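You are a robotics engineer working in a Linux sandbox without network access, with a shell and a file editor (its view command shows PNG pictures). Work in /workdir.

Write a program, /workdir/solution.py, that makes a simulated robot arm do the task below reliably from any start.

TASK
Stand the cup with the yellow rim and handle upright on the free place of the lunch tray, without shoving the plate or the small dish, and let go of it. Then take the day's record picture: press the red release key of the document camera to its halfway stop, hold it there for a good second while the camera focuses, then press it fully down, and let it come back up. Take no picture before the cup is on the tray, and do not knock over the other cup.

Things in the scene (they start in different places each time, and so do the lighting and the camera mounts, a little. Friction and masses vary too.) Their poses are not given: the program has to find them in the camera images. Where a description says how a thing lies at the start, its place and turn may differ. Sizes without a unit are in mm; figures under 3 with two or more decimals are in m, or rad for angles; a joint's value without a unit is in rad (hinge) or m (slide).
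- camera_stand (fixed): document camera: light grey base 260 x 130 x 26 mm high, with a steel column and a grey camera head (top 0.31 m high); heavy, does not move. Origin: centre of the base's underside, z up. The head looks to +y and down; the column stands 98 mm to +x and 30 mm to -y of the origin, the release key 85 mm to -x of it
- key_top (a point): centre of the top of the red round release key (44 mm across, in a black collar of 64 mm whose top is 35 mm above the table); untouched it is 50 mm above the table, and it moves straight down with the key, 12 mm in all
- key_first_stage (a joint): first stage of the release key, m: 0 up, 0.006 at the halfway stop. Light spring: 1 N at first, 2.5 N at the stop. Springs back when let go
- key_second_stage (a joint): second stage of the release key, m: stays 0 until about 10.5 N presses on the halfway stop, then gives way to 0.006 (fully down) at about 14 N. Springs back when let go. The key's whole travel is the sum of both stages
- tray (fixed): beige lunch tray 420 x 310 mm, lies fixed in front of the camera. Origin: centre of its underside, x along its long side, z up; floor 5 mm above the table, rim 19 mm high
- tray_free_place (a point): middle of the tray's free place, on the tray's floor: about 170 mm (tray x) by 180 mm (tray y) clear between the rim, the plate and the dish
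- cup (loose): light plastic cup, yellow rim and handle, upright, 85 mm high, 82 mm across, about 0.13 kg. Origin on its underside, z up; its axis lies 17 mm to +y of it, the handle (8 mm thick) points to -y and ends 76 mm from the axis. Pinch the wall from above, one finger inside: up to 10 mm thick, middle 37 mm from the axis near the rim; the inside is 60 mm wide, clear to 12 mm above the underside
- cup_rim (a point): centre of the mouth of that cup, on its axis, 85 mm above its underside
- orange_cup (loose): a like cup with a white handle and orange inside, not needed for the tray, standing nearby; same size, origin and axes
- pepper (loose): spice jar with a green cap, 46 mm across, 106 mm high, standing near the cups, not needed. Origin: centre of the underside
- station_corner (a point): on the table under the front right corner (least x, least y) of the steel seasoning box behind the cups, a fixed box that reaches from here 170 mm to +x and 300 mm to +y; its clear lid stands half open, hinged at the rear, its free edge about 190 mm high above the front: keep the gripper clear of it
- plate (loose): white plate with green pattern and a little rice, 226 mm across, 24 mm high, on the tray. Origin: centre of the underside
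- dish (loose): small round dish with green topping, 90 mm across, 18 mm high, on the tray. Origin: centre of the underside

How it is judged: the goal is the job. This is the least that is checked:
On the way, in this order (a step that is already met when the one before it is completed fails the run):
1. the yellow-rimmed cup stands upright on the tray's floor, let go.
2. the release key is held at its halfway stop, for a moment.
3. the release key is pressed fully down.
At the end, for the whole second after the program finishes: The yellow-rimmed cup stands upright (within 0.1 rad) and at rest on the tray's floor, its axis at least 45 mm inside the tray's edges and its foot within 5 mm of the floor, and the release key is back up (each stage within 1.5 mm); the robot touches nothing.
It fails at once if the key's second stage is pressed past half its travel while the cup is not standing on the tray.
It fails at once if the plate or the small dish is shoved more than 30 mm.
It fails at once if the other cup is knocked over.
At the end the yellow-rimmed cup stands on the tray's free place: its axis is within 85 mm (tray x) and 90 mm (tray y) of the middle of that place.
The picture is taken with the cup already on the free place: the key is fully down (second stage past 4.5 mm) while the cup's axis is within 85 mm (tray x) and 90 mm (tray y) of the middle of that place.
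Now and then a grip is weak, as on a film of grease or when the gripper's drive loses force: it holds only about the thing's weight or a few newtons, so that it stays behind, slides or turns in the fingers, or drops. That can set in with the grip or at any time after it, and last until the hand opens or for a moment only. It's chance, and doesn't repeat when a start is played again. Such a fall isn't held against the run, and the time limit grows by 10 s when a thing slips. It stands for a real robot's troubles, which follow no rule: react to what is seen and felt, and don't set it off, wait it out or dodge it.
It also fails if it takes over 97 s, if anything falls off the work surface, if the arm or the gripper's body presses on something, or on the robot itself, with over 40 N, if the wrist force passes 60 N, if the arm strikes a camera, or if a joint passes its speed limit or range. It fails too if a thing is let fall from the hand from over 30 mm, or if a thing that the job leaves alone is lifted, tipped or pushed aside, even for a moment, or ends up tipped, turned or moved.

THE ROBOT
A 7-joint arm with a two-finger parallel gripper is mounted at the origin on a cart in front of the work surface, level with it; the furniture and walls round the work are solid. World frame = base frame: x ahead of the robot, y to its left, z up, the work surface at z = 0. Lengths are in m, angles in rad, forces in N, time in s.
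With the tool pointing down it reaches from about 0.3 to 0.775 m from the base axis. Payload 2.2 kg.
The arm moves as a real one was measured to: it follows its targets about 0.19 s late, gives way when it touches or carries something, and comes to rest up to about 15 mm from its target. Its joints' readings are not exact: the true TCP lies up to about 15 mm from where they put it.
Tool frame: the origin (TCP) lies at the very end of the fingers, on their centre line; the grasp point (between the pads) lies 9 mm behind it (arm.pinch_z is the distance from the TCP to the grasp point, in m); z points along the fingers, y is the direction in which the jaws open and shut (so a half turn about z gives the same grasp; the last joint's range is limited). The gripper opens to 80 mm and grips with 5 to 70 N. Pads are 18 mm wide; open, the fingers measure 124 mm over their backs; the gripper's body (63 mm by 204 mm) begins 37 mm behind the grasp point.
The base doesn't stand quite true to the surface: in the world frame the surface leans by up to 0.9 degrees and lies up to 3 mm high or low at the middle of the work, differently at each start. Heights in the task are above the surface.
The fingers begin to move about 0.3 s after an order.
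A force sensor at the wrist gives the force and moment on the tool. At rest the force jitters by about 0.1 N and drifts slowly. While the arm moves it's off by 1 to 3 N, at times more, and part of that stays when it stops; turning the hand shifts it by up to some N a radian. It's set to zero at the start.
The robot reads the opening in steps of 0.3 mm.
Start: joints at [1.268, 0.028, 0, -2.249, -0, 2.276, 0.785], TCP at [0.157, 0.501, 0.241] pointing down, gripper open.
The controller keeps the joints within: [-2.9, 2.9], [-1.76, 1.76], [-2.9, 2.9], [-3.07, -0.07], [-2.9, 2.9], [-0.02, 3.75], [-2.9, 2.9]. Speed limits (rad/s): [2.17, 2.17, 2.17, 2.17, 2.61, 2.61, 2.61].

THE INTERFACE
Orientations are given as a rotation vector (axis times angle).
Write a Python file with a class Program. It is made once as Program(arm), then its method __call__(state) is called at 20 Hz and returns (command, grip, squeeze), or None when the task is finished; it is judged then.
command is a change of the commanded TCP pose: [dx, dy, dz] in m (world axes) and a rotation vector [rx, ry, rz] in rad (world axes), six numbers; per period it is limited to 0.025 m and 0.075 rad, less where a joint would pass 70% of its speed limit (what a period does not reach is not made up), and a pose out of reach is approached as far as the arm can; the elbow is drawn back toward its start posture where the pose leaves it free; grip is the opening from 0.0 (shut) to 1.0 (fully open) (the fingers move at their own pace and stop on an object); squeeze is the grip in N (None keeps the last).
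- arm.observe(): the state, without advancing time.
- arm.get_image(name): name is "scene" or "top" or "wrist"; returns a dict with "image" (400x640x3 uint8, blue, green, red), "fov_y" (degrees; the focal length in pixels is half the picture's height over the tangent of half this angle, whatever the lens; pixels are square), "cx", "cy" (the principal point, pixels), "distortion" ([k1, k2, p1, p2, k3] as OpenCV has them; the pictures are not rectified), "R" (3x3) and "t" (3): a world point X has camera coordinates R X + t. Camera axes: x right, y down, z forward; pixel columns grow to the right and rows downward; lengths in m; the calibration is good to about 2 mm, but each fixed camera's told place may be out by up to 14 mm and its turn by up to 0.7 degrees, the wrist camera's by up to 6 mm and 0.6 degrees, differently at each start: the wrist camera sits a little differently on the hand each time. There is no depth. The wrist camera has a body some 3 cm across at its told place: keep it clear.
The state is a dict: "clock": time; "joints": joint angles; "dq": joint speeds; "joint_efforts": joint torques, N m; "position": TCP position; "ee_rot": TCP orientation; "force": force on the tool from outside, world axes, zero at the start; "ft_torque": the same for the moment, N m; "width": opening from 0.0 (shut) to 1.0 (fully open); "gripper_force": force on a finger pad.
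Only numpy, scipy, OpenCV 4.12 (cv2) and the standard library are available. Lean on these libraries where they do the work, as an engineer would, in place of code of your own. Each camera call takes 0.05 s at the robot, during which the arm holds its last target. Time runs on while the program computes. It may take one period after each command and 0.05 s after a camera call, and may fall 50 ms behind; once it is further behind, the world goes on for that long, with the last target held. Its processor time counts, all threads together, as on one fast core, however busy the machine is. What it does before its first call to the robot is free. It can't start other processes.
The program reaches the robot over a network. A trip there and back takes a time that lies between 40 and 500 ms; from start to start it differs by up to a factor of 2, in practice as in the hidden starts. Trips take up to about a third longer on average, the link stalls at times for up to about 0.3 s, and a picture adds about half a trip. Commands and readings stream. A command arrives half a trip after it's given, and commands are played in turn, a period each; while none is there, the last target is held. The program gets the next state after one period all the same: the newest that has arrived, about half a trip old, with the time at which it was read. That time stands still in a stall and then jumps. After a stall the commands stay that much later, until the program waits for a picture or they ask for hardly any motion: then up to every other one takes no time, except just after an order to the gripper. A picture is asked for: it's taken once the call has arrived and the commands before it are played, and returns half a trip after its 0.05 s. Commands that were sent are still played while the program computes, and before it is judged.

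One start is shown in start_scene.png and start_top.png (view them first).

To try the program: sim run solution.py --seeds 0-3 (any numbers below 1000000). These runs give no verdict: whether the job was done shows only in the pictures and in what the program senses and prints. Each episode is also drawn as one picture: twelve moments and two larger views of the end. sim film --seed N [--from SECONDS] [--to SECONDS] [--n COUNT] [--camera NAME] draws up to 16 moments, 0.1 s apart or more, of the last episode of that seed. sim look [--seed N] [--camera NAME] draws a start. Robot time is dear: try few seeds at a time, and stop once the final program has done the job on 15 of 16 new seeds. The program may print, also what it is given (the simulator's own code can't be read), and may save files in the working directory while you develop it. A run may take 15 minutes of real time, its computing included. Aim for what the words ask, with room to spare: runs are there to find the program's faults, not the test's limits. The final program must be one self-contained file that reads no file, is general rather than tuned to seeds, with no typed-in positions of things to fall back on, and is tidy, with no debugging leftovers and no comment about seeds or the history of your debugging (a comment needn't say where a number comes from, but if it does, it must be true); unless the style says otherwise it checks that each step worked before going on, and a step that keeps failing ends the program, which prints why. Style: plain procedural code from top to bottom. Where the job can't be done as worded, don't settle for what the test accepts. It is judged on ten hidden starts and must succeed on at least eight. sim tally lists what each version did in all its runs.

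View /workdir/start_scene.png

View /workdir/start_top.png

```bash
cd /workdir; ls -la; sim --help; sim run --help; sim look --help; sim film --help; nproc; python3 -c "import cv2,scipy;print(cv2.__version__,scipy.__version__)"
```

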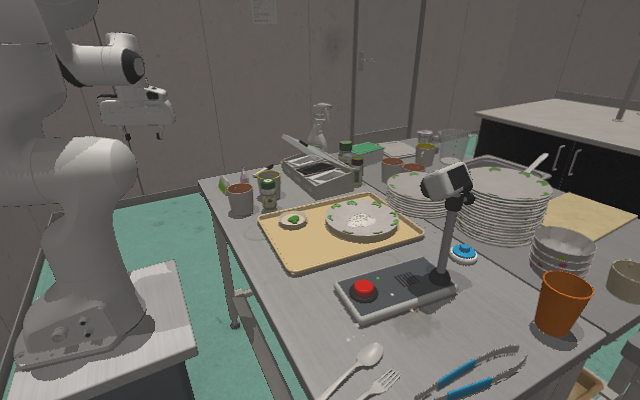

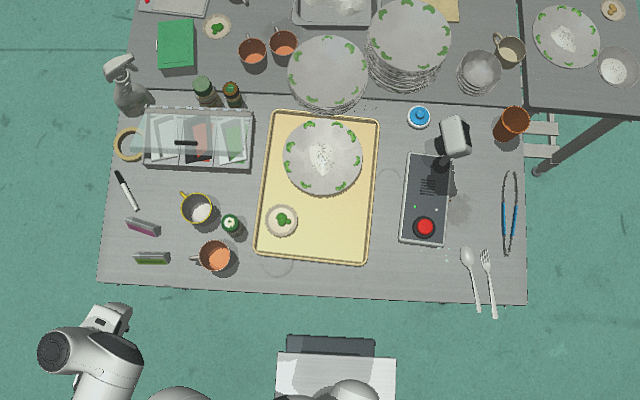

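```text
total 768
drwxr-xr-x  3 agent agent   4096 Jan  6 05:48 .
drwxr-xr-x 23 root  root    4096 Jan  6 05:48 ..
drwxr-xr-x  2 agent agent   4096 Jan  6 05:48 pics
-rw-r--r--  1 agent agent 321939 Jan  1  1970 start_scene.png
-rw-r--r--  1 agent agent 449073 Jan  1  1970 start_top.png
usage: sim [-h] {run,look,film,tally} ...

positional arguments:
  {run,look,film,tally}

options:
  -h, --help            show this help message and exit
usage: sim run [-h] [--seeds SEEDS] [--film] program

positional arguments:
  program

options:
  -h, --help     show this help message and exit
  --seeds SEEDS
  --film
usage: sim look [-h] [--seed SEED] [--camera CAMERA]

options:
  -h, --help       show this help message and exit
  --seed SEED
  --camera CAMERA
usage: sim film [-h] [--seed SEED] [--from START] [--to STOP] [--n N]
                [--camera CAMERA]

options:
  -h, --help       show this help message and exit
  --seed SEED
  --from START
  --to STOP
  --n N
  --camera CAMERA
4
4.12.0 1.16.1
```

```bash
cd /workdir; for s in 0 1 2 3 4 5; do sim look --seed $s --camera top; done; sim look --seed 0 --camera wrist; sim look --seed 0; ls -la pics; sim tally
```

```text
picture: /workdir/pics/look_1.png
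picture: /workdir/pics/look_2.png
picture: /workdir/pics/look_3.png
picture: /workdir/pics/look_4.png
picture: /workdir/pics/look_5.png
picture: /workdir/pics/look_6.png
picture: /workdir/pics/look_7.png
picture: /workdir/pics/look_8.png
total 3192
drwxr-xr-x 2 agent agent   4096 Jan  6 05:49 .
drwxr-xr-x 3 agent agent   4096 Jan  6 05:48 ..
-rw-r--r-- 1 agent agent 445015 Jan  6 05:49 look_1.png
-rw-r--r-- 1 agent agent 448840 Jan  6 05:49 look_2.png
-rw-r--r-- 1 agent agent 452542 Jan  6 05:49 look_3.png
-rw-r--r-- 1 agent agent 447842 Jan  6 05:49 look_4.png
-rw-r--r-- 1 agent agent 450121 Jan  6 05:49 look_5.png
-rw-r--r-- 1 agent agent 451934 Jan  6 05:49 look_6.png
-rw-r--r-- 1 agent agent 235943 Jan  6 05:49 look_7.png
-rw-r--r-- 1 agent agent 312457 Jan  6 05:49 look_8.png
no runs yet
```

```bash
cd /workdir; python3 -c "
import cv2,numpy as np
ims=[cv2.resize(cv2.imread(f'pics/look_{i}.png')[70:320,90:540],None,fx=2,fy=2,interpolation=cv2.INTER_CUBIC) for i in range(1,7)]
print(ims[0].shape)
cv2.imwrite('m.png',np.vstack([np.hstack(ims[i:i+2]) for i in (0,2,4)]))"
```

View /workdir/m.png

View /workdir/pics/look_7.png

```text
(500, 900, 3)
```

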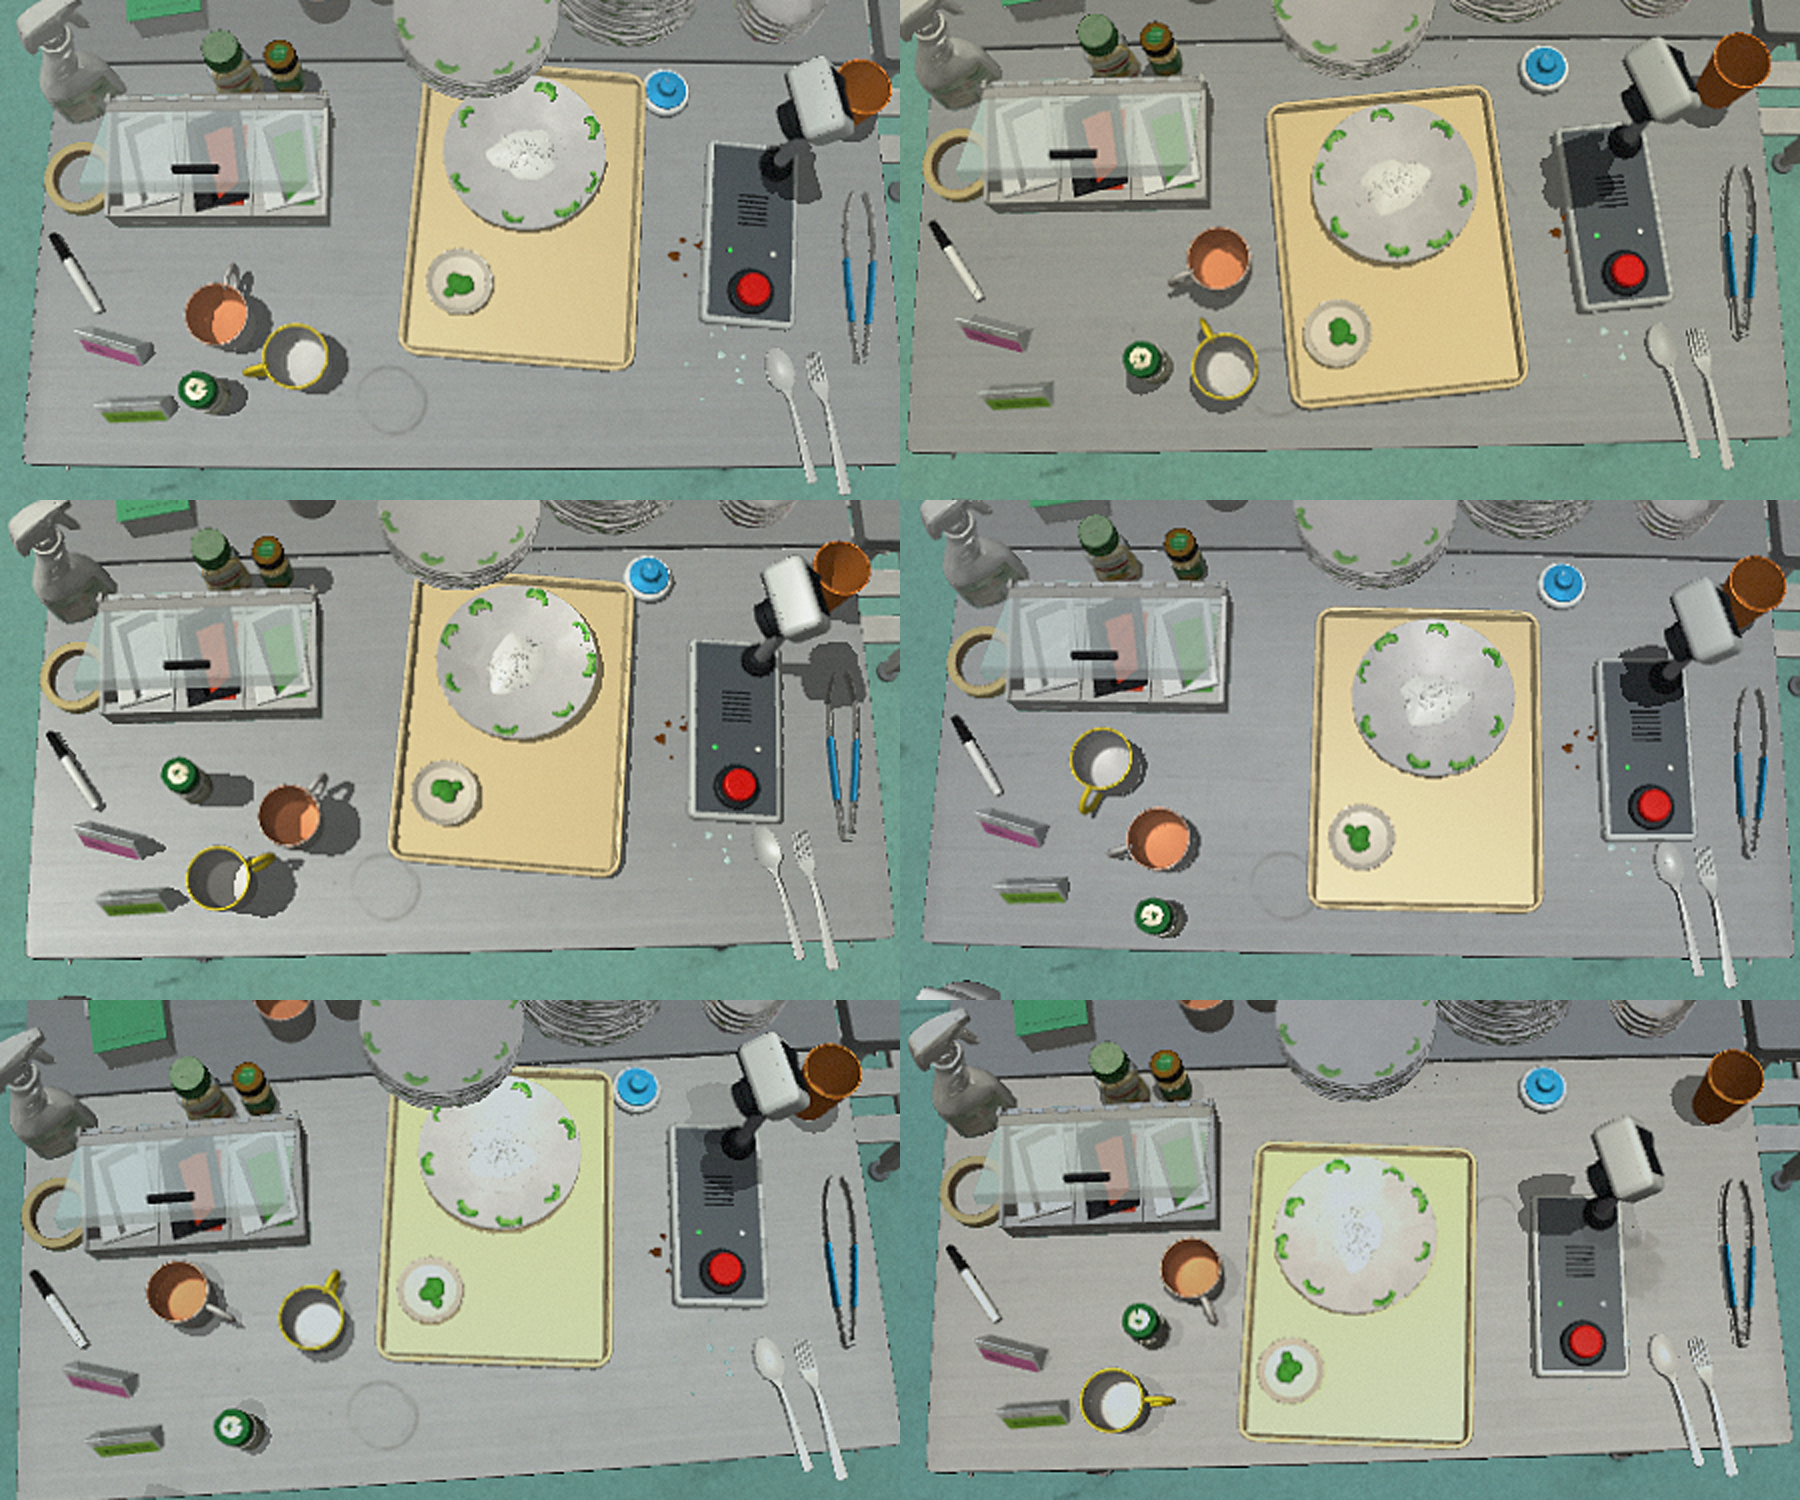

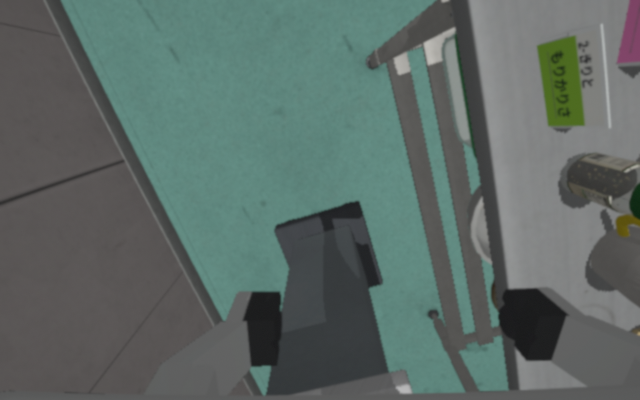

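```bash
cd /workdir; mkdir -p data; cat > probe.py <<'E'
import numpy as np, pickle, time
from scipy.spatial.transform import Rotation as Rot
class Program:
    def __init__(s, arm):
        s.arm=arm; s.g=s.run(); s.log=[]; s.pics=[]; print([a for a in dir(arm) if a[0]!='_'], arm.pinch_z)
    def __call__(s,state):
        s.st=state; s.log.append(state)
        return next(s.g,None)
    def snap(s,n):
        im=s.arm.get_image(n); st=s.arm.observe(); s.pics.append((n,im,st)); print(n,st['clock'],{k:np.round(v,4).tolist() for k,v in im.items() if k!='image'}, st['position'],st['ee_rot'])
    def move(s,p,yaw,T,grip=1.):
        R=Rot.from_euler('z',yaw)*Rot.from_euler('x',np.pi)
        d=np.array(p)-s.p; r=(R*s.R.inv()).as_rotvec(); n=int(T*20)
        u=np.linspace(0,1,n+1); u=u*u*(3-2*u)
        for k in np.diff(u): yield np.r_[d*k,r*k],grip,None
        s.p=np.array(p); s.R=R
        for i in range(20): yield np.zeros(6),grip,None
        print('at',s.st['clock'],s.st['position']-s.p,(Rot.from_rotvec(s.st['ee_rot'])*R.inv()).as_rotvec(),s.st['force'],s.st['joints'])
    def run(s):
        print(s.st)
        s.p=np.array(s.st['position']); s.R=Rot.from_rotvec(s.st['ee_rot'])
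        for n in('top','scene','wrist'): s.snap(n)
        yield from s.move([.36,.30,.28],0,2.5); s.snap('wrist'); s.snap('top')
        yield from s.move([.36,.30,.20],0,1); s.snap('wrist')
        yield from s.move([.36,.30,.20],1.2,1.5); s.snap('wrist')
        yield from s.move([.40,0,.25],0,2,0); s.snap('wrist'); s.snap('scene')
        yield from s.move([.40,-.25,.20],0,2,0); s.snap('wrist'); s.snap('top')
        pickle.dump((s.pics,s.log),open('data/probe_%d.pkl'%(time.time()*1000),'wb'))
E
sim run probe.py --seeds 0; ls data
```

```text
seed 0: ran (20.27 s)
  peaks (forces smoothed over 0.04 s; joint_speed as a share of its limit): {'wrist_N': 0.62, 'joint_speed': 0.45}
  printed:
    ['PlanningError', 'get_image', 'observe', 'pinch_z'] 0.0088
    {'clock': 0.0, 'joints': array([ 1.26789681e+00,  2.66122320e-02, -1.30128891e-03, -2.24813652e+00,
           -2.51295541e-07,  2.27646003e+00,  7.85406384e-01]), 'dq': array([-0.00286182, -0.00101432, -0.00237306, -0.00047138,  0.00140455,
            0.00413304,  0.00034913]), 'joint_efforts': array([  0.08751845, -29.05362055,   0.19470833,  20.5793677 ,
             0.46267565,   2.18839369,  -0.05494768]), 'position': array([0.15736745, 0.50124814, 0.24199423]), 'ee_rot': array([-2.53158956e+00, -1.85861986e+00, -2.19850602e-03]), 'force': array([0., 0., 0.]), 'ft_torque': array([-0.00190081, -0.00122952, -0.00285913]), 'gripper_force': 0.0, 'width': 0.9994285714285716}
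    top 0.2667 {'fov_y': 42.7993, 'cx': 319.7947, 'cy': 209.0767, 'distortion': [-0.1266, 0.0, 0.0, 0.0, 0.0], 'R': [[-0.0099, -0.9999, -0.0079], [-0.9772, 0.0113, -0.212], [0.2121, 0.0056, -0.9772]], 't': [0.0913, 0.5533, 1.2799]} [0.15737243 0.50125005 0.24199331] [-2.53158146e+00 -1.85862808e+00 -2.21626133e-03]
    scene 0.7167 {'fov_y': 60.312, 'cx': 318.8356, 'cy': 202.5187, 'distortion': [0.0211, 0.0, 0.0, 0.0, 0.0], 'R': [[0.8825, -0.4688, -0.0382], [-0.2512, -0.401, -0.881], [0.3977, 0.787, -0.4716]], 't': [-0.4301, 0.23, 0.7486]} [0.15736819 0.50124827 0.24199047] [-2.53158447e+00 -1.85863168e+00 -2.19639214e-03]
    wrist 1.1917 {'fov_y': 67.3228, 'cx': 316.6668, 'cy': 199.2845, 'distortion': [-0.0321, 0.0, 0.0, 0.0, 0.0], 'R': [[0.9542, -0.2993, -0.0009], [-0.2841, -0.9067, 0.3118], [-0.0941, -0.2972, -0.9502]], 't': [0.0251, 0.4592, 0.5025]} [0.15736826 0.50124921 0.24199536] [-2.53157659e+00 -1.85863057e+00 -2.21263220e-03]
    at 4.6833 [ 0.00412457  0.00301818 -0.00498177] [ 0.0139925  -0.00107767  0.01284296] [ 0.72050278 -1.14564795  0.09650224] [ 0.8387778  -0.1737728  -0.1451677  -2.38817532 -0.01879054  2.22584114
      1.47957405]
    wrist 5.1583 {'fov_y': 67.3228, 'cx': 316.6668, 'cy': 199.2845, 'distortion': [-0.0321, 0.0, 0.0, 0.0, 0.0], 'R': [[0.0126, -0.9998, -0.0132], [-0.9504, -0.0161, 0.3107], [-0.3109, 0.0087, -0.9504]], 't': [0.3268, 0.3011, 0.4809]} [0.36447109 0.3025736  0.27522173] [-3.1300186  -0.0189135  -0.00541259]
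    top 5.5833 {'fov_y': 42.7993, 'cx': 319.7947, 'cy': 209.0767, 'distortion': [-0.1266, 0.0, 0.0, 0.0, 0.0], 'R': [[-0.0099, -0.9999, -0.0079], [-0.9772, 0.0113, -0.212], [0.2121, 0.0056, -0.9772]], 't': [0.0913, 0.5533, 1.2799]} [0.3645318  0.30250222 0.27524394] [-3.13024259 -0.01867603 -0.00577462]
    at 7.5667 [ 0.00090043 -0.00307408  0.00103754] [-0.01692681  0.00742387  0.01036255] [ 0.97883719 -1.04864959  0.01126749] [ 0.77189397 -0.05351274 -0.08140315 -2.46542893 -0.01878941  2.3955421
      1.479581  ]
    wrist 8.0333 {'fov_y': 67.3228, 'cx': 316.6668, 'cy': 199.2845, 'distortion': [-0.0321, 0.0, 0.0, 0.0, 0.0], 'R': [[0.0107, -0.9998, 0.0162], [-0.9473, -0.005, 0.3203], [-0.3201, -0.0188, -0.9472]], 't': [0.3148, 0.3145, 0.4203]} [0.36094676 0.29687492 0.20105412] [ 3.12422672  0.01618302 -0.01104329]
    at 10.5333 [ 0.00055431 -0.00169976  0.00129683] [-0.01585615  0.00456638 -0.00793483] [ 0.14311082  0.10170884 -0.02312357] [ 0.75890408 -0.05350981 -0.06543722 -2.46542761 -0.01879096  2.39825864
      0.30083818]
    wrist 11.025 {'fov_y': 67.3228, 'cx': 316.6668, 'cy': 199.2845, 'distortion': [-0.0321, 0.0, 0.0, 0.0, 0.0], 'R': [[0.9293, -0.3692, 0.0009], [-0.3489, -0.8775, 0.3291], [-0.1207, -0.3061, -0.9443]], 't': [-0.2001, 0.3568, 0.4337]} [0.36060276 0.29824768 0.20131004] [ 2.5905244   1.75785182 -0.0198141 ]
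    at 14.0083 [ 0.00453605 -0.00013566 -0.005139  ] [ 0.00365598 -0.01010538  0.01588281] [ 0.80256741 -0.80563005  0.10011199] [ 0.16545258 -0.34088128 -0.16956582 -2.63881573 -0.07151082  2.31129627
      0.82272532]
    wrist 14.525 {'fov_y': 67.3228, 'cx': 316.6668, 'cy': 199.2845, 'distortion': [-0.0321, 0.0, 0.0, 0.0, 0.0], 'R': [[0.0152, -0.9999, 0.0014], [-0.9528, -0.0141, 0.3032], [-0.3031, -0.006, -0.9529]], 't': [0.0175, 0.3466, 0.4651]} [ 0.40457808 -0.00145759  0.24537791] [3.13636818 0.02283192 0.01730768]
    scene 14.9833 {'fov_y': 60.312, 'cx': 318.8356, 'cy': 202.5187, 'distortion': [0.0211, 0.0, 0.0, 0.0, 0.0], 'R': [[0.8825, -0.4688, -0.0382], [-0.2512, -0.401, -0.881], [0.3977, 0.787, -0.4716]], 't': [-0.4301, 0.23, 0.7486]} [ 0.40457915 -0.00160003  0.24540928] [3.1358321  0.02248046 0.01737516]
    at 17.9833 [-0.00419068  0.00202407  0.00144181] [-0.00723581  0.01544274 -0.00180238] [ 0.68702496 -1.01896849 -0.33226331] [-0.29520469 -0.05994997 -0.26148357 -2.47151001 -0.04427792  2.4037943
      0.26394377]
    wrist 18.375 {'fov_y': 67.3228, 'cx': 316.6668, 'cy': 199.2845, 'distortion': [-0.0321, 0.0, 0.0, 0.0, 0.0], 'R': [[-0.0016, -1.0, 0.0066], [-0.9447, 0.0037, 0.3279], [-0.3279, -0.0057, -0.9447]], 't': [-0.2238, 0.3442, 0.4276]} [ 0.39576212 -0.2481528   0.20166255] [ 3.13383007e+00 -3.09048679e-03 -2.38547811e-02]
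    top 18.8333 {'fov_y': 42.7993, 'cx': 319.7947, 'cy': 209.0767, 'distortion': [-0.1266, 0.0, 0.0, 0.0, 0.0], 'R': [[-0.0099, -0.9999, -0.0079], [-0.9772, 0.0113, -0.212], [0.2121, 0.0056, -0.9772]], 't': [0.0913, 0.5533, 1.2799]} [ 0.3956891  -0.24829711  0.20171551] [ 3.13368527 -0.0032169  -0.02381055]
seed 0 drawn, picture: /workdir/pics/film_1_0.png
1 run
probe_1799214620166.pkl
```

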